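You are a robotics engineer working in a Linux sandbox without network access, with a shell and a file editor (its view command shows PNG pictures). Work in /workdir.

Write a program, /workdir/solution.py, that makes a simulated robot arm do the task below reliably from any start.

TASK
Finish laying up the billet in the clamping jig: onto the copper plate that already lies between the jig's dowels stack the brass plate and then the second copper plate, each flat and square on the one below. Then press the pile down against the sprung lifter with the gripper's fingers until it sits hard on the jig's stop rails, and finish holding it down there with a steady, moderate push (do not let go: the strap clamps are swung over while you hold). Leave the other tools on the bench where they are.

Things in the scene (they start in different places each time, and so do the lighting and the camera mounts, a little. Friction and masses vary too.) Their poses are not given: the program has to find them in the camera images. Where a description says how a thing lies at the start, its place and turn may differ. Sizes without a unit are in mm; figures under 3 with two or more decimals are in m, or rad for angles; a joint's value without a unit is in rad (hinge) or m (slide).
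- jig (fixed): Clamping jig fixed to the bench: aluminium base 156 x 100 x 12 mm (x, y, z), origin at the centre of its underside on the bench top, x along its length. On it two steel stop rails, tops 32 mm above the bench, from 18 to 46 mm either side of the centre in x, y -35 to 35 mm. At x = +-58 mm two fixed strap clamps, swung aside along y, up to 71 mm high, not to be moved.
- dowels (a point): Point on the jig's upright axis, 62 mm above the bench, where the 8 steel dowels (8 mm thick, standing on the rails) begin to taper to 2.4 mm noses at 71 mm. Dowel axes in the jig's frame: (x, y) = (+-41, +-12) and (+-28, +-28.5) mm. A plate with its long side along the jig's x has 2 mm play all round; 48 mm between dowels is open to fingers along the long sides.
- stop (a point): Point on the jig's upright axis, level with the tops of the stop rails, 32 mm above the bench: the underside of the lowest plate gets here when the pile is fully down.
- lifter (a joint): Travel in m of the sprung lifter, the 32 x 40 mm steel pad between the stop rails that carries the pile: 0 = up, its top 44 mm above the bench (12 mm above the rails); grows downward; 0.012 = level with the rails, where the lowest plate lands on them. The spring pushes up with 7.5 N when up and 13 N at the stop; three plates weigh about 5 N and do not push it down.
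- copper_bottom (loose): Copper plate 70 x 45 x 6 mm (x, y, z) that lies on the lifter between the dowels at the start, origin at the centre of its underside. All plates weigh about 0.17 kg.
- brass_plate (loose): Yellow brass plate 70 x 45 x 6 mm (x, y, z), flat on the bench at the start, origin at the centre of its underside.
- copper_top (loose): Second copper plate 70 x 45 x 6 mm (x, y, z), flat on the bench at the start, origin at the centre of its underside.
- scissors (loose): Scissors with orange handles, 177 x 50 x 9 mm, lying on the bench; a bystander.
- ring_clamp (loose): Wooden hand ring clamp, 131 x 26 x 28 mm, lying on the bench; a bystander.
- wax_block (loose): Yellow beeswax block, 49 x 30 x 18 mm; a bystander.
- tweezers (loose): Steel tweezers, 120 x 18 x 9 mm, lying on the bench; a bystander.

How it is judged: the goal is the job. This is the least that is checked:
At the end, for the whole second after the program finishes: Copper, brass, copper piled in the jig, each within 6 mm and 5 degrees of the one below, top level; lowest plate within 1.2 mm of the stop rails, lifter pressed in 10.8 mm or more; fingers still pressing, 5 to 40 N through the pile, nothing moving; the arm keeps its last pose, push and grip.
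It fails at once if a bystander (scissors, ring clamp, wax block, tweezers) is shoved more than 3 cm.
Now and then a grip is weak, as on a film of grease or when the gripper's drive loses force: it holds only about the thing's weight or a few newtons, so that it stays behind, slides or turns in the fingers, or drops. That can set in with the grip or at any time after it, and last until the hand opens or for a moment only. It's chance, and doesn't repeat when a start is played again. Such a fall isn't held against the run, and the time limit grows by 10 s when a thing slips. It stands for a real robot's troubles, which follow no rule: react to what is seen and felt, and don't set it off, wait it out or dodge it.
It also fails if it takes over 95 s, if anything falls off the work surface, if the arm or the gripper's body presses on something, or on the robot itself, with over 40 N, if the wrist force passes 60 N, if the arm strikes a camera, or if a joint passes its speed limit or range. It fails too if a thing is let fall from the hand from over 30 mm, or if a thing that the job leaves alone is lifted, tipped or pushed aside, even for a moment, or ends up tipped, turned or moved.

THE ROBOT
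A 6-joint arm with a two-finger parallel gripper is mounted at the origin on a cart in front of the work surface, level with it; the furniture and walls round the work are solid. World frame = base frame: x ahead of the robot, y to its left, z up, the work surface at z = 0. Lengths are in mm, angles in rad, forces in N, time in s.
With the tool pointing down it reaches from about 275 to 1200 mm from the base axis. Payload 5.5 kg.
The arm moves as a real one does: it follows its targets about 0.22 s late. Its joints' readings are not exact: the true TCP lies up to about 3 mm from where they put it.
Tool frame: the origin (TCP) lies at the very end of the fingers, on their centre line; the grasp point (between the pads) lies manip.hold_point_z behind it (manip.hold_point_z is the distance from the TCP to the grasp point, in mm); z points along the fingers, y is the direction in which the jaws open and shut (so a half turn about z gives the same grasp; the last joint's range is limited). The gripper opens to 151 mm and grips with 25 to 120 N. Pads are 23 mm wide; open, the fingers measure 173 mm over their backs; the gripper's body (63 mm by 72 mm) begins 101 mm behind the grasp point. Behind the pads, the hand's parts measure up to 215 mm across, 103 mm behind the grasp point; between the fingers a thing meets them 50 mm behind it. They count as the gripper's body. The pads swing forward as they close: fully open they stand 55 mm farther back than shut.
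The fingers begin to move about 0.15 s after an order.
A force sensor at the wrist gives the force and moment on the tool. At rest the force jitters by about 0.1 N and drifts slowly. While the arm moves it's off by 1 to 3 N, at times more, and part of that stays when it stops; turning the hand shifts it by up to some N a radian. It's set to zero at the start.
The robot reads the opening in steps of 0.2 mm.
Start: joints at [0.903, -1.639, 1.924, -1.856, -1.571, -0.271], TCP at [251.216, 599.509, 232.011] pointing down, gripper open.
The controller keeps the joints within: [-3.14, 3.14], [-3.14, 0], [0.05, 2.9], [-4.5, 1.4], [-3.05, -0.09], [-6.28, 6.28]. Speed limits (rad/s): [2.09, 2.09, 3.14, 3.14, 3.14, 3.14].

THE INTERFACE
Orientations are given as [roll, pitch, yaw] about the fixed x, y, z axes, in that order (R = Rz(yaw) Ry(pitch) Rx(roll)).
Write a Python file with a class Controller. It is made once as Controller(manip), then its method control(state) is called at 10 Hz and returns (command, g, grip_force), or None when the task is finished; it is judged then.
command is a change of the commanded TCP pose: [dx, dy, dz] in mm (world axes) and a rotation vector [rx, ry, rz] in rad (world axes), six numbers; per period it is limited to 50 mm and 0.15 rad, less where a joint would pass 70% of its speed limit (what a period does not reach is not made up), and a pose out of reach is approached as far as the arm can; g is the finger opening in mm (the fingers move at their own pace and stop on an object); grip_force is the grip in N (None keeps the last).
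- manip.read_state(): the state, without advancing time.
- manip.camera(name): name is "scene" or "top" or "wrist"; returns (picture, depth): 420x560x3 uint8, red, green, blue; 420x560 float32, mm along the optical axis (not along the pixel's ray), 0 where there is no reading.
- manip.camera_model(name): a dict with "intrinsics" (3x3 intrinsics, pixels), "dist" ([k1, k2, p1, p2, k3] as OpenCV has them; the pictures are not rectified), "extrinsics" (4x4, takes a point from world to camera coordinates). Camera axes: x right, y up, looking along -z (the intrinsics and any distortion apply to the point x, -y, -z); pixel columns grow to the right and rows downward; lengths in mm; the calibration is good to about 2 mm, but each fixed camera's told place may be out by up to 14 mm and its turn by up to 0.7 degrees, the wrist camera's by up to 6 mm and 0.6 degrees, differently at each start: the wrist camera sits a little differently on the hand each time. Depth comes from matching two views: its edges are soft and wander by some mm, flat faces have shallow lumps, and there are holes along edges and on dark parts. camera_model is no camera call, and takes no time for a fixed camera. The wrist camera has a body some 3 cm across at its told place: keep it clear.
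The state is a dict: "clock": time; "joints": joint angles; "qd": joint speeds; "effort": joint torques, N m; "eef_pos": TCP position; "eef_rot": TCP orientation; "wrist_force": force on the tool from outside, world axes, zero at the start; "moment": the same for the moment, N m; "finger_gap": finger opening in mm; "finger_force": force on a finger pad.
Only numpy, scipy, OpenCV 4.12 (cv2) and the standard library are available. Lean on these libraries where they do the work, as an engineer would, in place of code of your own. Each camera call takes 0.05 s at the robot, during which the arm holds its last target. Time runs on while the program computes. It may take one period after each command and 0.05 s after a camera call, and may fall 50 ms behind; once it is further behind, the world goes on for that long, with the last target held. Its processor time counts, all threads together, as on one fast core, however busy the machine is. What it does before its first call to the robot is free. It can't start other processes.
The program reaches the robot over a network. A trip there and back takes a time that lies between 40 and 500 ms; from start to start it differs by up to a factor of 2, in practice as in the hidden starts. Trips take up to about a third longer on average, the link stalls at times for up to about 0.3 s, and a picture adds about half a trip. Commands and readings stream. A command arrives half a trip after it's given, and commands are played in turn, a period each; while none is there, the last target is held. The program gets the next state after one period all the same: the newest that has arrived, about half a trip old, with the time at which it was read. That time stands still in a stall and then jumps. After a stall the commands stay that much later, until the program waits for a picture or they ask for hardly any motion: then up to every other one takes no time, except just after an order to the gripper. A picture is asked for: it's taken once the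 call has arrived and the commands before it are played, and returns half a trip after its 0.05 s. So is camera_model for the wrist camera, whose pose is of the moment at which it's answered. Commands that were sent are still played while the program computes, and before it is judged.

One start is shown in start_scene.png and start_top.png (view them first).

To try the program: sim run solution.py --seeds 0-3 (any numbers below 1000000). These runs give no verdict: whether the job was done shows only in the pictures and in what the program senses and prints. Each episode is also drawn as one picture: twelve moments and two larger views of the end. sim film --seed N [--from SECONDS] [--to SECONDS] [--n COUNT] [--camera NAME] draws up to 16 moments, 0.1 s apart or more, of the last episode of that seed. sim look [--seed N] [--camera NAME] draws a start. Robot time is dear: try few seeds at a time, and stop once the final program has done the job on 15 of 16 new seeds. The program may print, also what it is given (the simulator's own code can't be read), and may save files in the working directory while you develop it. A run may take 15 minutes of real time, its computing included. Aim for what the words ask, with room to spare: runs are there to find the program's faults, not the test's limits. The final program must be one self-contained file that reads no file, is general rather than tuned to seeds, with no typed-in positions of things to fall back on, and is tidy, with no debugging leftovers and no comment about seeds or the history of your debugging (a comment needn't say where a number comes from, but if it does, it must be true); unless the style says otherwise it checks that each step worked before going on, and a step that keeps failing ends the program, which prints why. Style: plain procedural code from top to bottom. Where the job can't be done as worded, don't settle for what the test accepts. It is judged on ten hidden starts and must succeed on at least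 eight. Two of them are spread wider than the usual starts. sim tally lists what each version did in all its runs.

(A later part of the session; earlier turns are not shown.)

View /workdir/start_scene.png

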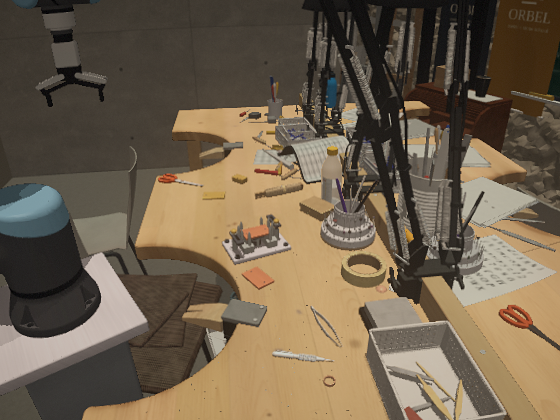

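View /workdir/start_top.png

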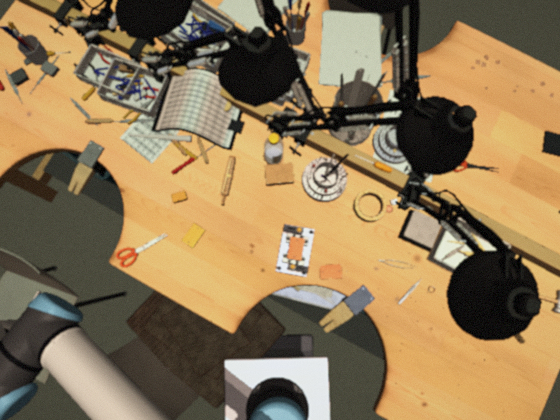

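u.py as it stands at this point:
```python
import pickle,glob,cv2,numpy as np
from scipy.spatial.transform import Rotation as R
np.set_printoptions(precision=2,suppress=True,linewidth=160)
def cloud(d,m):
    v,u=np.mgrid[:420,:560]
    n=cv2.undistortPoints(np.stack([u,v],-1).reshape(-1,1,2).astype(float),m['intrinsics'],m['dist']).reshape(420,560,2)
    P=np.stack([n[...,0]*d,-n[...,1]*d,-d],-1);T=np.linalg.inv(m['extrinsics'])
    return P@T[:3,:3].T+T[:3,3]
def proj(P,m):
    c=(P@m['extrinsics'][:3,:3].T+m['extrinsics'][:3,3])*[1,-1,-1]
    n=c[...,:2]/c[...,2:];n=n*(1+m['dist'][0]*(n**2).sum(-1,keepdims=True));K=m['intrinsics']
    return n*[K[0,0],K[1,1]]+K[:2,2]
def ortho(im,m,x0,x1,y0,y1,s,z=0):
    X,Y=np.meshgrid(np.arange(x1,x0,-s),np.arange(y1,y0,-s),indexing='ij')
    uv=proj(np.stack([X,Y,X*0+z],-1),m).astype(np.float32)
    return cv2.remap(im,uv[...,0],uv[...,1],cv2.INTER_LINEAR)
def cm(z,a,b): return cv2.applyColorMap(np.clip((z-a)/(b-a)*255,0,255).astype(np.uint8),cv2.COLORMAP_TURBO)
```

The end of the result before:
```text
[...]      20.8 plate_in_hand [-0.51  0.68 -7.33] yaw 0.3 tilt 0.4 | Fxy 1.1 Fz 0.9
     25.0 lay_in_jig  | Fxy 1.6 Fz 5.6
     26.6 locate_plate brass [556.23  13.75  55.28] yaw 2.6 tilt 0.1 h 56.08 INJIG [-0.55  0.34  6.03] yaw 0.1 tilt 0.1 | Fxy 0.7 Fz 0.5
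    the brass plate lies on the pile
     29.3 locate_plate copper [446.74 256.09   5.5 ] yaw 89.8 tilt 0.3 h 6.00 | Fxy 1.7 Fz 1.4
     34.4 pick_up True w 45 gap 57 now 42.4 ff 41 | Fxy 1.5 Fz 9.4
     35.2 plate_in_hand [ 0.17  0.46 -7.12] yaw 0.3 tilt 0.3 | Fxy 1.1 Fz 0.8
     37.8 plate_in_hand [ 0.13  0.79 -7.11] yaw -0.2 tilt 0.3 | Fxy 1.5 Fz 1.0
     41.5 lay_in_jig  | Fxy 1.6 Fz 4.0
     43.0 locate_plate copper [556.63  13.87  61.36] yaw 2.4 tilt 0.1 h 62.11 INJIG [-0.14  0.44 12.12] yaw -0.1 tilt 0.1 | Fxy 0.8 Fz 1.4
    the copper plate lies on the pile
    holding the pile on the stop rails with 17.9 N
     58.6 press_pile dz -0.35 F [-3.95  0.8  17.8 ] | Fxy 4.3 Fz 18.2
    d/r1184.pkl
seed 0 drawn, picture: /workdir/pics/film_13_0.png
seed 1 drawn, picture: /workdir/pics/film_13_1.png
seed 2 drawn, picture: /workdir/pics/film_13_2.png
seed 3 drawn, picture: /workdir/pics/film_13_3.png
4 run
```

```bash
cd /workdir; cat > lg.py <<'E'
from u import *
import sys
L,S_,rays=pickle.load(open('d/r%s.pkl'%sys.argv[1],'rb'))
for a,b in zip(sys.argv[2::2],sys.argv[3::2]):
  print()
  for st,t,g in L:
    if float(a)<=st['clock']<=float(b): print('%.2f'%st['clock'],t[:3,3],st['eef_pos'],st['wrist_force'],st['moment'],g,'%.1f %.1f'%(st['finger_gap'],st['finger_force']))
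E
python3 lg.py 1186 12.8 15.8 19.8 22.4 37.4 39.9; python3 lg.py 1185 39.3 41.9 56 65
```

View /workdir/pics/film_13_2.png

```text

12.83 [ 478.09 -124.29    5.26] [ 478.08 -124.27    6.71] [-0.23  0.18  0.21] [ 0.01 -0.02  0.  ] 57.0 57.0 0.0
12.93 [ 478.09 -124.29    3.98] [ 478.09 -124.28    6.62] [-0.35 -0.07  0.11] [ 0.02 -0.01  0.01] 57.0 57.0 0.0
13.03 [ 478.09 -124.29    2.69] [ 478.09 -124.27    6.57] [-0.19  0.03  0.06] [ 0.02 -0.    0.  ] 57.0 57.0 0.0
13.12 [ 478.09 -124.29    1.41] [ 478.12 -124.3     6.41] [-0.2   0.14  0.31] [ 0.01 -0.    0.  ] 57.0 57.0 0.0
13.23 [ 478.09 -124.29    0.12] [ 478.13 -124.3     5.66] [-0.25  0.18  0.18] [ 0.   -0.01  0.02] 57.0 57.0 0.0
13.33 [ 478.09 -124.29   -1.17] [ 478.11 -124.28    4.63] [-0.24  0.18  0.05] [ 0.02 -0.01 -0.  ] 57.0 57.0 0.0
13.43 [ 478.09 -124.29   -2.45] [ 478.11 -124.29    3.46] [-0.33  0.09 -0.02] [ 0.01 -0.02  0.01] 57.0 57.0 0.0
13.53 [ 478.09 -124.29   -2.45] [ 478.1  -124.27    2.21] [-0.29  0.32  0.03] [ 0.01 -0.03  0.01] 57.0 57.0 0.0
13.63 [ 478.09 -124.29   -2.45] [ 478.1  -124.29    0.95] [-0.    0.03  0.18] [ 0.02 -0.02 -0.01] 57.0 57.0 0.0
13.73 [ 478.09 -124.29   -2.45] [ 478.11 -124.28   -0.32] [-0.17  0.15 -0.04] [ 0.01 -0.02 -0.  ] 57.0 57.0 0.0
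13.83 [ 478.09 -124.29   -2.45] [ 478.08 -124.28   -1.4 ] [-0.09 -0.01  0.02] [ 0.02 -0.01 -0.  ] 57.0 57.0 0.0
13.93 [ 478.09 -124.29   -2.45] [ 478.07 -124.26   -1.99] [ 0.06  0.08 -0.12] [ 0.01 -0.02 -0.01] 57.0 57.0 0.0
14.03 [ 478.09 -124.29   -2.45] [ 478.09 -124.29   -2.25] [-0.08  0.03 -0.2 ] [ 0.02 -0.03  0.  ] 35.0 57.0 0.0
14.12 [ 478.09 -124.29   -2.45] [ 478.09 -124.28   -2.36] [-0.09  0.17 -0.1 ] [ 0.01 -0.02  0.01] 35.0 57.0 0.0
14.23 [ 478.09 -124.29   -2.45] [ 478.1  -124.28   -2.41] [-0.08  0.14  0.03] [-0.   -0.02 -0.01] 35.0 57.0 0.0
14.33 [ 478.09 -124.29   -2.45] [ 478.1  -124.28   -2.42] [-0.08  0.26  0.01] [ 0.01 -0.01 -0.01] 35.0 57.0 0.0
14.43 [ 478.09 -124.29   -2.45] [ 478.12 -124.31   -2.42] [-6.1   4.97 18.04] [1.62 1.95 0.01] 35.0 44.2 12.6
14.53 [ 478.09 -124.29   -2.45] [ 478.63 -124.66   -1.96] [-0.89  0.66  8.23] [ 0.21  0.27 -0.  ] 35.0 42.4 40.1
14.63 [ 478.09 -124.29   -2.45] [ 478.63 -124.66   -1.96] [-0.85  0.56  8.35] [0.21 0.27 0.01] 35.0 42.4 40.1
14.73 [ 478.09 -124.29   -0.58] [ 478.64 -124.66   -1.95] [-0.94  0.65  8.36] [0.22 0.29 0.01] 35.0 42.4 40.1
14.83 [ 478.09 -124.29    3.55] [ 478.58 -124.61   -2.04] [ 0.16 -0.12 -1.1 ] [-0.05 -0.14  0.01] 35.0 43.8 22.0
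14.93 [ 478.09 -124.29    7.67] [ 478.28 -124.42   -2.29] [ 0.4  -0.17  1.  ] [-0.13 -0.21  0.01] 35.0 44.2 13.2
15.03 [ 478.09 -124.29    9.55] [ 478.06 -124.25   -2.14] [-0.28  0.04 -1.2 ] [ 0.01 -0.04  0.  ] 35.0 44.2 12.8
15.13 [ 478.09 -124.29   13.76] [ 477.96 -124.2    -0.83] [-0.27  0.07 -0.94] [-0.04 -0.04  0.01] 35.0 44.2 11.6
15.23 [ 478.09 -124.29   24.63] [ 477.98 -124.19    1.87] [-1.47  1.66  1.87] [0.92 0.54 0.  ] 35.0 44.0 2.4
15.32 [ 478.09 -124.29   39.49] [ 478.13 -124.31    4.85] [-0.37  0.44  0.42] [ 0.01 -0.01  0.  ] 35.0 34.9 0.0
15.43 [ 478.09 -124.29   55.68] [ 478.11 -124.29    8.09] [-0.15  0.12 -0.  ] [ 0.01 -0.02  0.01] 35.0 34.9 0.0
15.53 [ 478.09 -124.29   70.54] [ 478.01 -124.23   12.62] [-0.44 -0.03 -1.06] [ 0.01 -0.02 -0.  ] 35.0 34.9 0.0
15.63 [ 478.09 -124.29   81.4 ] [ 478.02 -124.25   20.71] [-0.35  0.14 -0.63] [ 0.02 -0.01  0.01] 35.0 34.9 0.0
15.73 [ 478.09 -124.29   85.62] [ 478.17 -124.34   32.4 ] [0.13 0.58 0.08] [ 0.01 -0.01  0.  ] 35.0 34.9 0.0

19.83 [ 481.49 -131.69    1.49] [ 481.51 -131.7     6.58] [-0.23  0.09  0.12] [ 0.01 -0.01 -0.01] 57.0 57.0 0.0
19.93 [ 481.49 -131.69    0.2 ] [ 481.52 -131.7     6.02] [-0.15  0.13 -0.06] [ 0.01 -0.01  0.01] 57.0 57.0 0.0
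20.03 [ 481.49 -131.69   -1.08] [ 481.52 -131.7     5.08] [-0.29  0.14  0.3 ] [ 0.03 -0.01  0.  ] 57.0 57.0 0.0
20.13 [ 481.49 -131.69   -2.37] [ 481.51 -131.7     3.94] [-0.22  0.16 -0.  ] [ 0.02 -0.02  0.  ] 57.0 57.0 0.0
20.22 [ 481.49 -131.69   -2.37] [ 481.51 -131.7     2.93] [-0.21  0.24 -0.11] [ 0.01 -0.01  0.01] 57.0 57.0 0.0
20.33 [ 481.49 -131.69   -2.37] [ 481.51 -131.69    1.46] [-0.09 -0.06  0.1 ] [ 0.   -0.02  0.01] 57.0 57.0 0.0
20.43 [ 481.49 -131.69   -2.37] [ 481.5  -131.7     0.29] [-0.29  0.07  0.14] [ 0.01 -0.03 -0.01] 57.0 57.0 0.0
20.53 [ 481.49 -131.69   -2.37] [ 481.49 -131.68   -1.02] [-0.1   0.12 -0.3 ] [ 0.02 -0.02  0.  ] 57.0 57.0 0.0
20.63 [ 481.49 -131.69   -2.37] [ 481.46 -131.67   -1.77] [-0.25  0.37  0.05] [ 0.01 -0.02 -0.01] 35.0 57.0 0.0
20.73 [ 481.49 -131.69   -2.37] [ 481.48 -131.68   -2.11] [-0.29  0.11 -0.1 ] [ 0.02 -0.01  0.01] 35.0 57.0 0.0
20.83 [ 481.49 -131.69   -2.37] [ 481.49 -131.69   -2.25] [-0.2   0.08 -0.05] [ 0.01 -0.03 -0.01] 35.0 57.0 0.0
20.93 [ 481.49 -131.69   -2.37] [ 481.5  -131.69   -2.31] [-0.1   0.15  0.04] [ 0.01 -0.02 -0.01] 35.0 57.0 0.0
21.03 [ 481.49 -131.69   -2.37] [ 481.49 -131.69   -2.34] [-0.15  0.19 -0.11] [-0.01 -0.03  0.  ] 35.0 48.0 0.0
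21.12 [ 481.49 -131.69   -2.37] [ 482.02 -132.05   -1.87] [-0.73  0.47  8.39] [0.23 0.23 0.01] 35.0 42.4 40.1
21.23 [ 481.49 -131.69   -2.37] [ 482.02 -132.05   -1.88] [-0.9   0.75  8.46] [ 0.27  0.32 -0.  ] 35.0 42.4 40.1
21.33 [ 481.49 -131.69   -0.49] [ 482.02 -132.05   -1.88] [-0.93  0.69  8.55] [0.29 0.33 0.01] 35.0 42.4 40.1
21.43 [ 481.49 -131.69    3.63] [ 482.02 -132.04   -1.88] [-0.88  0.71  8.49] [0.28 0.33 0.01] 35.0 42.4 40.1
21.53 [ 481.49 -131.69    7.76] [ 482.02 -132.05   -1.88] [-0.9   0.72  8.54] [0.29 0.33 0.  ] 35.0 42.4 40.1
21.63 [ 481.49 -131.69    9.63] [ 482.   -132.03   -1.78] [ 0.65 -0.42  2.57] [-0.13 -0.29  0.01] 35.0 42.4 40.7
21.73 [ 481.49 -131.69   13.84] [ 481.4  -131.63   -1.32] [-0.39  0.24 -1.98] [0.05 0.03 0.01] 35.0 42.4 41.3
21.83 [ 481.49 -131.69   24.7 ] [ 481.3  -131.55    0.88] [ 0.17 -0.39 -2.18] [ 0.03 -0.01  0.  ] 35.0 42.4 41.3
21.93 [ 481.49 -131.69   39.54] [ 481.36 -131.59    4.03] [-0.03 -0.21 -1.73] [ 0.03 -0.03  0.  ] 35.0 42.4 41.3
22.03 [ 481.49 -131.69   55.71] [ 481.37 -131.6     6.99] [ 0.01 -0.1  -1.73] [ 0.02 -0.02 -0.  ] 35.0 42.4 41.3
22.13 [ 481.49 -131.69   70.55] [ 481.28 -131.54   10.71] [-0.31 -0.07 -1.93] [ 0.03 -0.01  0.  ] 35.0 42.4 41.3
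22.23 [ 481.49 -131.69   81.41] [ 481.25 -131.53   17.51] [-0.24 -0.37 -2.78] [ 0.03 -0.01 -0.01] 35.0 42.4 41.3
22.33 [ 481.49 -131.69   85.62] [ 481.37 -131.59   28.09] [ 0.1   0.06 -1.98] [ 0.02 -0.02  0.01] 35.0 42.4 41.3

37.47 [564.79 176.58  -0.32] [564.82 176.59   5.14] [-0.26  0.07 -0.09] [ 0.01 -0.    0.01] 57.0 57.0 0.0
37.57 [564.79 176.58  -1.61] [564.82 176.58   4.1 ] [-0.4  -0.15  0.23] [-0.    0.01  0.01] 57.0 57.0 0.0
37.59 [564.79 176.58  -2.89] [564.82 176.58   3.81] [-0.2  -0.21  0.34] [ 0.  0. -0.] 57.0 57.0 0.0
37.59 [564.79 176.58  -2.89] [564.82 176.58   3.81] [-0.2  -0.21  0.34] [ 0.  0. -0.] 57.0 57.0 0.0
37.87 [564.79 176.58  -2.89] [564.77 176.58   0.68] [-0.16 -0.1   0.15] [0.01 0.   0.01] 57.0 57.0 0.0
37.97 [564.79 176.58  -2.89] [564.77 176.58   0.09] [-0.27  0.13  0.4 ] [ 0.   -0.01 -0.  ] 57.0 57.0 0.0
38.07 [564.79 176.58  -2.89] [564.83 176.58  -0.56] [-0.2  -0.12  0.23] [0.   0.   0.01] 35.0 57.0 0.0
38.17 [564.79 176.58  -2.89] [564.81 176.58  -1.51] [-0.37  0.16 -0.18] [ 0.   -0.01 -0.  ] 35.0 57.0 0.0
38.27 [564.79 176.58  -2.89] [564.76 176.59  -2.25] [-0.47 -0.16 -0.03] [0.   0.01 0.  ] 35.0 57.0 0.0
38.37 [564.79 176.58  -2.89] [564.78 176.58  -2.61] [-0.27  0.11  0.03] [ 0.01 -0.    0.  ] 35.0 57.0 0.0
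38.47 [564.79 176.58  -2.89] [564.79 176.59  -2.77] [-0.28 -0.04 -0.17] [ 0.02 -0.01  0.02] 35.0 52.0 0.0
38.57 [564.79 176.58  -2.89] [565.44 176.59  -2.31] [-1.69  0.1   7.49] [-0.01  0.57 -0.  ] 35.0 42.4 40.4
38.66 [564.79 176.58  -2.89] [565.43 176.59  -2.32] [-1.69  0.09  9.03] [0.02 0.58 0.01] 35.0 42.4 40.6
38.77 [564.79 176.58  -1.02] [565.29 176.59  -2.49] [-0.53  0.33 -1.34] [-0.01  0.05 -0.01] 35.0 44.2 13.6
38.87 [564.79 176.58   3.11] [564.9  176.58  -2.8 ] [0.11 0.12 0.41] [-0.02 -0.18 -0.01] 35.0 44.7 3.7
38.97 [564.79 176.58   7.23] [564.9  176.57  -2.82] [0.09 0.16 0.4 ] [ 0.   -0.16 -0.01] 35.0 44.7 3.5
39.07 [564.79 176.58   9.11] [564.88 176.58  -2.78] [ 0.06  0.2  -0.39] [ 0.   -0.12 -0.  ] 35.0 44.7 3.4
39.17 [564.79 176.58  13.35] [564.72 176.57  -2.21] [-0.19  0.16 -0.73] [-0.01 -0.08 -0.  ] 35.0 44.7 3.3
39.27 [564.79 176.58  24.28] [564.73 176.57  -0.22] [-0.32  0.21 -0.79] [ 0.   -0.07 -0.  ] 35.0 44.7 2.7
39.37 [564.79 176.58  39.22] [564.78 176.58   2.84] [ 0.08 -0.16  0.38] [ 0.   -0.04 -0.  ] 35.0 36.3 0.0
39.47 [564.79 176.58  55.5 ] [564.82 176.58   5.86] [-0.21  0.11 -0.22] [ 0.01 -0.01  0.01] 35.0 34.9 0.0
39.57 [564.79 176.58  70.45] [564.75 176.57   9.18] [-0.56 -0.05 -0.95] [ 0.02  0.01 -0.  ] 35.0 34.9 0.0
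39.67 [564.79 176.58  81.38] [564.65 176.57  15.08] [-0.1  -0.52 -1.16] [ 0.02 -0.   -0.  ] 35.0 34.9 0.0
39.77 [564.79 176.58  85.62] [564.72 176.57  24.83] [-0.18  0.24 -0.93] [ 0.01  0.   -0.  ] 35.0 34.9 0.0
39.86 [564.79 176.58  85.62] [564.92 176.57  36.62] [-0.36  0.24 -0.81] [ 0.    0.01 -0.  ] 35.0 34.9 0.0

39.38 [ 585.99 -171.36   -0.51] [ 586.01 -171.38    4.7 ] [-0.4   0.92  0.23] [ 0.01  0.   -0.01] 57.0 57.0 0.0
39.48 [ 585.99 -171.36   -1.79] [ 586.   -171.36    3.6 ] [-0.56  0.99  0.05] [ 0.03 -0.   -0.01] 57.0 57.0 0.0
39.58 [ 585.99 -171.36   -3.08] [ 586.01 -171.37    2.42] [-0.55  0.77  0.08] [ 0.02 -0.    0.  ] 57.0 57.0 0.0
39.67 [ 585.99 -171.36   -3.08] [ 585.99 -171.38    1.26] [-0.47  0.86  0.14] [ 0.02 -0.01 -0.01] 57.0 57.0 0.0
39.77 [ 585.99 -171.36   -3.08] [ 586.01 -171.36   -0.1 ] [-0.55  0.9   0.38] [-0.   -0.02 -0.01] 57.0 57.0 0.0
39.85 [ 585.99 -171.36   -3.08] [ 586.   -171.37   -1.07] [-0.78  0.75  0.03] [ 0.02 -0.02 -0.02] 57.0 57.0 0.0
39.98 [ 585.99 -171.36   -3.08] [ 585.97 -171.34   -2.28] [-0.59  0.52  0.2 ] [ 0.02  0.   -0.01] 57.0 57.0 0.0
40.08 [ 585.99 -171.36   -3.08] [ 585.97 -171.35   -2.74] [-0.63  0.66  0.08] [ 0.02 -0.01 -0.02] 35.0 57.0 0.0
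40.17 [ 585.99 -171.36   -3.08] [ 585.99 -171.36   -2.93] [-0.57  0.83  0.27] [ 0.02 -0.01 -0.01] 35.0 57.0 0.0
40.27 [ 585.99 -171.36   -3.08] [ 585.98 -171.35   -3.03] [-0.48  0.58  0.19] [ 0.03  0.   -0.03] 35.0 57.0 0.0
40.38 [ 585.99 -171.36   -3.08] [ 585.99 -171.36   -3.06] [-0.54  0.71  0.24] [ 0.01 -0.01 -0.02] 35.0 56.4 0.0
40.48 [ 585.99 -171.36   -3.08] [ 586.14 -171.48   -2.87] [-3.82  2.24 20.29] [ 0.71  1.51 -0.02] 35.0 42.6 39.1
40.58 [ 585.99 -171.36   -3.08] [ 586.45 -171.65   -2.6 ] [-1.52  1.41  8.04] [ 0.32  0.47 -0.02] 35.0 42.4 40.4
40.67 [ 585.99 -171.36   -3.08] [ 586.47 -171.65   -2.58] [-1.52  1.49  8.13] [ 0.32  0.48 -0.02] 35.0 42.4 40.4
40.77 [ 585.99 -171.36   -1.2 ] [ 586.47 -171.65   -2.59] [-1.55  1.44  8.17] [ 0.33  0.48 -0.02] 35.0 42.4 40.4
40.88 [ 585.99 -171.36    2.92] [ 586.46 -171.65   -2.59] [-1.48  1.51  8.15] [ 0.32  0.47 -0.01] 35.0 42.4 40.4
40.98 [ 585.99 -171.36    7.05] [ 586.46 -171.64   -2.59] [-1.31  1.49  8.06] [ 0.31  0.44 -0.03] 35.0 42.4 40.4
41.08 [ 585.99 -171.36    8.92] [ 586.27 -171.54   -2.42] [-0.25  0.69 -0.64] [-0.04 -0.1  -0.03] 35.0 42.4 41.1
41.17 [ 585.99 -171.36   13.17] [ 585.8  -171.24   -1.33] [-0.24  0.65 -2.09] [ 0.01 -0.   -0.02] 35.0 42.4 41.3
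41.27 [ 585.99 -171.36   24.14] [ 585.8  -171.24    1.43] [-0.26  0.82 -1.62] [ 0.04  0.   -0.  ] 35.0 42.4 41.3
41.38 [ 585.99 -171.36   39.13] [ 585.87 -171.29    4.56] [-0.54  0.65 -0.95] [ 0.01 -0.02 -0.01] 35.0 42.4 41.3
41.48 [ 585.99 -171.36   55.47] [ 585.85 -171.26    7.6 ] [-0.63  0.46 -1.38] [ 0.01 -0.02 -0.01] 35.0 42.4 41.3
41.57 [ 585.99 -171.36   70.46] [ 585.73 -171.21   11.86] [-0.54  0.16 -1.76] [ 0.01 -0.   -0.01] 35.0 42.4 41.3
41.67 [ 585.99 -171.36   81.43] [ 585.74 -171.21   20.87] [-0.8   1.11 -3.21] [ 0.02 -0.   -0.02] 35.0 42.4 41.3
41.77 [ 585.99 -171.36   85.68] [ 585.89 -171.31   32.94] [-0.63  1.15 -2.21] [ 0.02 -0.01  0.  ] 35.0 42.4 41.3
41.88 [ 585.99 -171.36   85.68] [ 586.08 -171.41   47.06] [-0.35  0.05 -1.54] [ 0.02 -0.01 -0.01] 35.0 42.4 41.3

56.05 [483.7  -72.14  50.18] [483.99 -72.29  50.62] [-1.95  1.82  6.98] [ 0.38  0.74 -0.04] 0.0 0.0 3.4
56.15 [483.7  -72.14  50.18] [483.98 -72.29  50.56] [-2.06  1.8   6.95] [ 0.4   0.75 -0.03] 0.0 0.0 3.4
56.25 [483.7  -72.14  50.18] [483.98 -72.3   50.53] [-2.    1.82  6.88] [ 0.4   0.74 -0.02] 0.0 0.0 3.4
56.35 [483.7  -72.14  50.18] [483.98 -72.29  50.52] [-2.01  1.99  7.05] [ 0.38  0.76 -0.01] 0.0 0.0 3.4
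56.44 [483.7  -72.14  50.18] [483.98 -72.3   50.51] [-2.03  1.96  6.92] [ 0.4   0.76 -0.02] 0.0 0.0 3.4
56.55 [483.7  -72.14  49.89] [483.98 -72.29  50.51] [-1.98  1.84  6.95] [ 0.38  0.77 -0.03] 0.0 0.0 3.4
56.65 [483.7  -72.14  49.89] [483.98 -72.29  50.51] [-1.92  1.87  6.93] [ 0.39  0.75 -0.02] 0.0 0.0 3.4
56.75 [483.7  -72.14  49.89] [483.98 -72.29  50.5 ] [-1.94  1.89  7.08] [ 0.4   0.77 -0.02] 0.0 0.0 3.4
56.85 [483.7  -72.14  49.89] [483.99 -72.3   50.42] [-2.21  2.    7.06] [ 0.41  0.77 -0.03] 0.0 0.0 3.4
56.95 [483.7  -72.14  49.89] [483.98 -72.29  50.32] [-2.07  1.96  7.26] [ 0.41  0.78 -0.03] 0.0 0.0 3.5
57.05 [483.7  -72.14  49.89] [483.99 -72.29  50.27] [-2.07  1.78  7.06] [ 0.4   0.78 -0.01] 0.0 0.0 3.5
57.15 [483.7  -72.14  49.89] [483.98 -72.3   50.23] [-2.09  1.9   7.07] [ 0.41  0.77 -0.02] 0.0 0.0 3.5
57.25 [483.7  -72.14  49.89] [483.98 -72.3   50.22] [-2.15  1.94  7.15] [ 0.4   0.78 -0.02] 0.0 0.0 3.5
57.35 [483.7  -72.14  49.89] [483.98 -72.3   50.22] [-2.2   1.96  7.07] [ 0.42  0.78 -0.02] 0.0 0.0 3.5
57.45 [483.7  -72.14  49.59] [483.98 -72.29  50.22] [-2.12  1.9   7.13] [ 0.39  0.8  -0.02] 0.0 0.0 3.5
57.55 [483.7  -72.14  49.59] [483.98 -72.29  50.21] [-2.14  1.91  7.05] [ 0.4   0.78 -0.02] 0.0 0.0 3.5
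57.64 [483.7  -72.14  49.59] [483.98 -72.3   50.22] [-1.9   1.98  6.94] [ 0.39  0.68 -0.02] 0.0 0.0 3.4
57.75 [483.7  -72.14  49.59] [484.   -72.31  50.14] [-2.05  2.    7.08] [ 0.4   0.79 -0.03] 0.0 0.0 3.5
57.84 [483.7  -72.14  49.59] [483.99 -72.3   50.04] [-1.97  1.96  7.21] [ 0.4   0.77 -0.02] 0.0 0.0 3.5
57.95 [483.7  -72.14  49.59] [484.   -72.29  49.98] [-2.11  2.    7.12] [ 0.41  0.77 -0.03] 0.0 0.0 3.5
58.05 [483.7  -72.14  49.59] [483.99 -72.29  49.95] [-2.03  2.    7.17] [ 0.41  0.77 -0.02] 0.0 0.0 3.5
58.15 [483.7  -72.14  49.59] [483.99 -72.3   49.94] [-2.16  2.    7.39] [ 0.4   0.79 -0.02] 0.0 0.0 3.5
58.25 [483.7  -72.14  49.59] [483.99 -72.3   49.94] [-2.08  2.02  7.36] [ 0.41  0.79 -0.03] 0.0 0.0 3.5
58.35 [483.7  -72.14  49.3 ] [484.   -72.3   49.94] [-2.11  1.96  7.32] [ 0.42  0.78 -0.04] 0.0 0.0 3.5
58.45 [483.7  -72.14  49.3 ] [484.   -72.3   49.94] [-2.12  2.02  7.29] [ 0.41  0.78 -0.02] 0.0 0.0 3.5
58.55 [483.7  -72.14  49.3 ] [484.   -72.3   49.93] [-2.13  2.01  7.28] [ 0.41  0.81 -0.02] 0.0 0.0 3.5
58.65 [483.7  -72.14  49.3 ] [483.99 -72.3   49.85] [-2.2   1.83  7.47] [ 0.42  0.8  -0.02] 0.0 0.0 3.6
58.75 [483.7  -72.14  49.3 ] [483.99 -72.29  49.74] [-2.06  1.99  7.32] [ 0.41  0.78 -0.03] 0.0 0.0 3.6
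58.84 [483.7  -72.14  49.3 ] [484.   -72.31  49.7 ] [-1.98  1.93  7.26] [ 0.41  0.8  -0.03] 0.0 0.0 3.6
58.95 [483.7  -72.14  49.3 ] [484.   -72.3   49.67] [-1.96  1.98  7.39] [ 0.4   0.8  -0.01] 0.0 0.0 3.6
59.05 [483.7  -72.14  49.3 ] [484.01 -72.3   49.67] [-2.08  1.9   7.29] [ 0.41  0.81 -0.01] 0.0 0.0 3.6
59.15 [483.7  -72.14  49.3 ] [484.   -72.29  49.65] [-2.09  1.98  7.35] [ 0.42  0.81 -0.02] 0.0 0.0 3.6
59.25 [483.7  -72.14  49.02] [484.   -72.3   49.66] [-2.09  1.94  7.37] [ 0.41  0.81 -0.02] 0.0 0.0 3.6
59.35 [483.7  -72.14  49.02] [483.98 -72.29  49.64] [-2.09  1.98  7.24] [ 0.42  0.81 -0.01] 0.0 0.0 3.6
59.45 [483.7  -72.14  49.02] [483.99 -72.3   49.64] [-2.1   1.89  7.13] [ 0.42  0.75 -0.01] 0.0 0.0 3.6
59.55 [483.7  -72.14  49.02] [484.02 -72.31  49.58] [-2.03  1.87  7.39] [ 0.41  0.79 -0.02] 0.0 0.0 3.6
59.65 [483.7  -72.14  49.02] [484.01 -72.3   49.47] [-2.    1.93  7.35] [ 0.4   0.78 -0.03] 0.0 0.0 3.6
59.75 [483.7  -72.14  49.02] [484.01 -72.31  49.42] [-2.13  1.87  7.54] [ 0.41  0.83 -0.01] 0.0 0.0 3.7
59.85 [483.7  -72.14  49.02] [484.03 -72.31  49.41] [-1.95  1.84  7.54] [ 0.4   0.73 -0.01] 0.0 0.0 3.7
59.95 [483.7  -72.14  49.02] [484.04 -72.33  49.41] [-1.88  1.82  7.6 ] [ 0.39  0.73 -0.02] 0.0 0.0 3.8
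60.05 [483.7  -72.14  49.02] [484.05 -72.33  49.41] [-1.99  1.75  7.52] [ 0.39  0.75 -0.02] 0.0 0.0 3.8
60.15 [483.7  -72.14  48.74] [484.05 -72.32  49.41] [-1.93  1.79  7.6 ] [ 0.4   0.74 -0.02] 0.0 0.0 3.8
60.25 [483.7  -72.14  48.74] [484.05 -72.33  49.4 ] [-2.03  1.84  7.61] [ 0.39  0.74 -0.02] 0.0 0.0 3.8
60.35 [483.7  -72.14  48.74] [484.05 -72.32  49.4 ] [-2.02  1.9   7.81] [ 0.41  0.78 -0.02] 0.0 0.0 3.9
60.45 [483.7  -72.14  48.74] [484.1  -72.36  49.38] [-2.46  1.64  9.38] [ 0.45  0.87 -0.03] 0.0 0.0 4.7
60.55 [483.7  -72.14  48.74] [484.18 -72.4   49.36] [-2.76  2.04 10.5 ] [ 0.5   0.97 -0.02] 0.0 0.0 5.3
60.65 [483.7  -72.14  48.74] [484.22 -72.42  49.35] [-2.71  2.17 11.04] [ 0.54  1.   -0.03] 0.0 0.0 5.5
60.75 [483.7  -72.14  48.74] [484.25 -72.44  49.35] [-2.8   2.26 11.27] [ 0.55  1.02 -0.03] 0.0 0.0 5.6
60.85 [483.7  -72.14  48.74] [484.25 -72.44  49.35] [-2.73  2.07 11.34] [ 0.56  1.02 -0.02] 0.0 0.0 5.7
60.94 [483.7  -72.14  48.74] [484.25 -72.44  49.34] [-2.76  2.18 11.48] [ 0.55  1.04 -0.03] 0.0 0.0 5.7
61.05 [483.7  -72.14  48.54] [484.25 -72.44  49.35] [-2.87  2.11 11.48] [ 0.56  1.05 -0.02] 0.0 0.0 5.7
61.15 [483.7  -72.14  48.54] [484.26 -72.45  49.35] [-2.85  2.15 11.55] [ 0.57  1.05 -0.04] 0.0 0.0 5.8
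61.25 [483.7  -72.14  48.54] [484.25 -72.44  49.34] [-2.85  2.21 11.64] [ 0.59  1.1  -0.02] 0.0 0.0 5.9
61.35 [483.7  -72.14  48.54] [484.3  -72.47  49.34] [-3.08  2.19 12.75] [ 0.61  1.15 -0.03] 0.0 0.0 6.4
61.44 [483.7  -72.14  48.54] [484.35 -72.49  49.32] [-3.23  2.22 13.64] [ 0.64  1.22 -0.01] 0.0 0.0 6.8
61.55 [483.7  -72.14  48.54] [484.39 -72.52  49.33] [-3.29  2.35 14.03] [ 0.65  1.23 -0.03] 0.0 0.0 7.0
61.65 [483.7  -72.14  48.54] [484.4  -72.52  49.31] [-3.47  2.41 14.31] [ 0.66  1.26 -0.02] 0.0 0.0 7.1
61.75 [483.7  -72.14  48.54] [484.4  -72.51  49.3 ] [-3.44  2.37 14.46] [ 0.67  1.27 -0.02] 0.0 0.0 7.2
61.85 [483.7  -72.14  48.54] [484.4  -72.51  49.31] [-3.42  2.4  14.52] [ 0.69  1.29 -0.03] 0.0 0.0 7.2
61.95 [483.7  -72.14  48.41] [484.41 -72.53  49.31] [-3.5   2.35 14.43] [ 0.69  1.29 -0.03] 0.0 0.0 7.2
62.05 [483.7  -72.14  48.41] [484.4  -72.52  49.31] [-3.51  2.37 14.53] [ 0.68  1.3  -0.02] 0.0 0.0 7.2
62.15 [483.7  -72.14  48.41] [484.4  -72.53  49.31] [-3.58  2.44 14.62] [ 0.7   1.32 -0.03] 0.0 0.0 7.3
62.25 [483.7  -72.14  48.41] [484.41 -72.53  49.3 ] [-3.74  2.66 15.84] [ 0.79  1.35 -0.02] 0.0 0.0 7.9
62.35 [483.7  -72.14  48.41] [484.48 -72.56  49.3 ] [-3.66  2.56 15.86] [ 0.74  1.37 -0.02] 0.0 0.0 7.9
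62.45 [483.7  -72.14  48.41] [484.5  -72.57  49.3 ] [-3.74  2.59 16.04] [ 0.75  1.39 -0.02] 0.0 0.0 8.0
62.55 [483.7  -72.14  48.41] [484.5  -72.58  49.29] [-3.68  2.56 16.2 ] [ 0.74  1.4  -0.02] 0.0 0.0 8.1
62.65 [483.7  -72.14  48.41] [484.51 -72.58  49.29] [-3.84  2.54 16.33] [ 0.76  1.43 -0.01] 0.0 0.0 8.1
62.75 [483.7  -72.14  48.41] [484.51 -72.58  49.29] [-3.81  2.63 16.31] [ 0.77  1.45 -0.03] 0.0 0.0 8.1
62.85 [483.7  -72.14  48.32] [484.5  -72.58  49.28] [-3.78  2.57 16.41] [ 0.78  1.43 -0.02] 0.0 0.0 8.2
62.95 [483.7  -72.14  48.32] [484.51 -72.59  49.29] [-3.76  2.56 16.42] [ 0.76  1.45 -0.03] 0.0 0.0 8.2
63.05 [483.7  -72.14  48.32] [484.5  -72.58  49.29] [-3.81  2.56 16.55] [ 0.77  1.47 -0.01] 0.0 0.0 8.2
63.15 [483.7  -72.14  48.32] [484.51 -72.58  49.28] [-4.5   2.89 17.66] [ 0.87  1.69 -0.02] 0.0 0.0 8.8
63.25 [483.7  -72.14  48.32] [484.54 -72.6   49.28] [-4.05  2.66 17.44] [ 0.8   1.58 -0.04] 0.0 0.0 8.7
63.35 [483.7  -72.14  48.32] [484.54 -72.6   49.27] [-4.48  2.84 18.02] [ 0.88  1.71 -0.02] 0.0 0.0 9.0
63.45 [483.7  -72.14  48.32] [484.55 -72.61  49.27] [-4.55  2.94 18.29] [ 0.88  1.74 -0.02] 0.0 0.0 9.1
63.55 [483.7  -72.14  48.32] [484.54 -72.6   49.26] [-4.54  2.9  18.27] [ 0.9   1.76 -0.03] 0.0 0.0 9.1
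63.65 [483.7  -72.14  48.32] [484.55 -72.62  49.28] [-4.69  2.9  18.36] [ 0.91  1.77 -0.02] 0.0 0.0 9.1
63.75 [483.7  -72.14  48.32] [484.55 -72.6   49.28] [-4.6   2.83 18.42] [ 0.91  1.78 -0.02] 0.0 0.0 9.1
63.85 [483.7  -72.14  48.32] [484.56 -72.61  49.29] [-4.6   2.94 18.46] [ 0.91  1.77 -0.02] 0.0 0.0 9.1
63.95 [483.7  -72.14  48.32] [484.56 -72.61  49.28] [-4.62  2.95 18.33] [ 0.9   1.78 -0.03] 0.0 0.0 9.1
64.05 [483.7  -72.14  48.32] [484.55 -72.61  49.28] [-4.62  2.99 18.4 ] [ 0.9   1.77 -0.03] 0.0 0.0 9.1
64.15 [483.7  -72.14  48.32] [484.54 -72.6   49.27] [-4.57  2.92 18.29] [ 0.92  1.79 -0.02] 0.0 0.0 9.1
64.25 [483.7  -72.14  48.32] [484.55 -72.61  49.28] [-4.5   2.98 18.26] [ 0.9   1.77 -0.03] 0.0 0.0 9.1
64.35 [483.7  -72.14  48.32] [484.55 -72.61  49.28] [-4.72  2.92 18.46] [ 0.91  1.77 -0.02] 0.0 0.0 9.1
64.45 [483.7  -72.14  48.32] [484.55 -72.61  49.28] [-4.54  2.89 18.34] [ 0.91  1.79 -0.01] 0.0 0.0 9.1
64.55 [483.7  -72.14  48.32] [484.55 -72.61  49.27] [-4.59  2.94 18.36] [ 0.9   1.78 -0.03] 0.0 0.0 9.1
```

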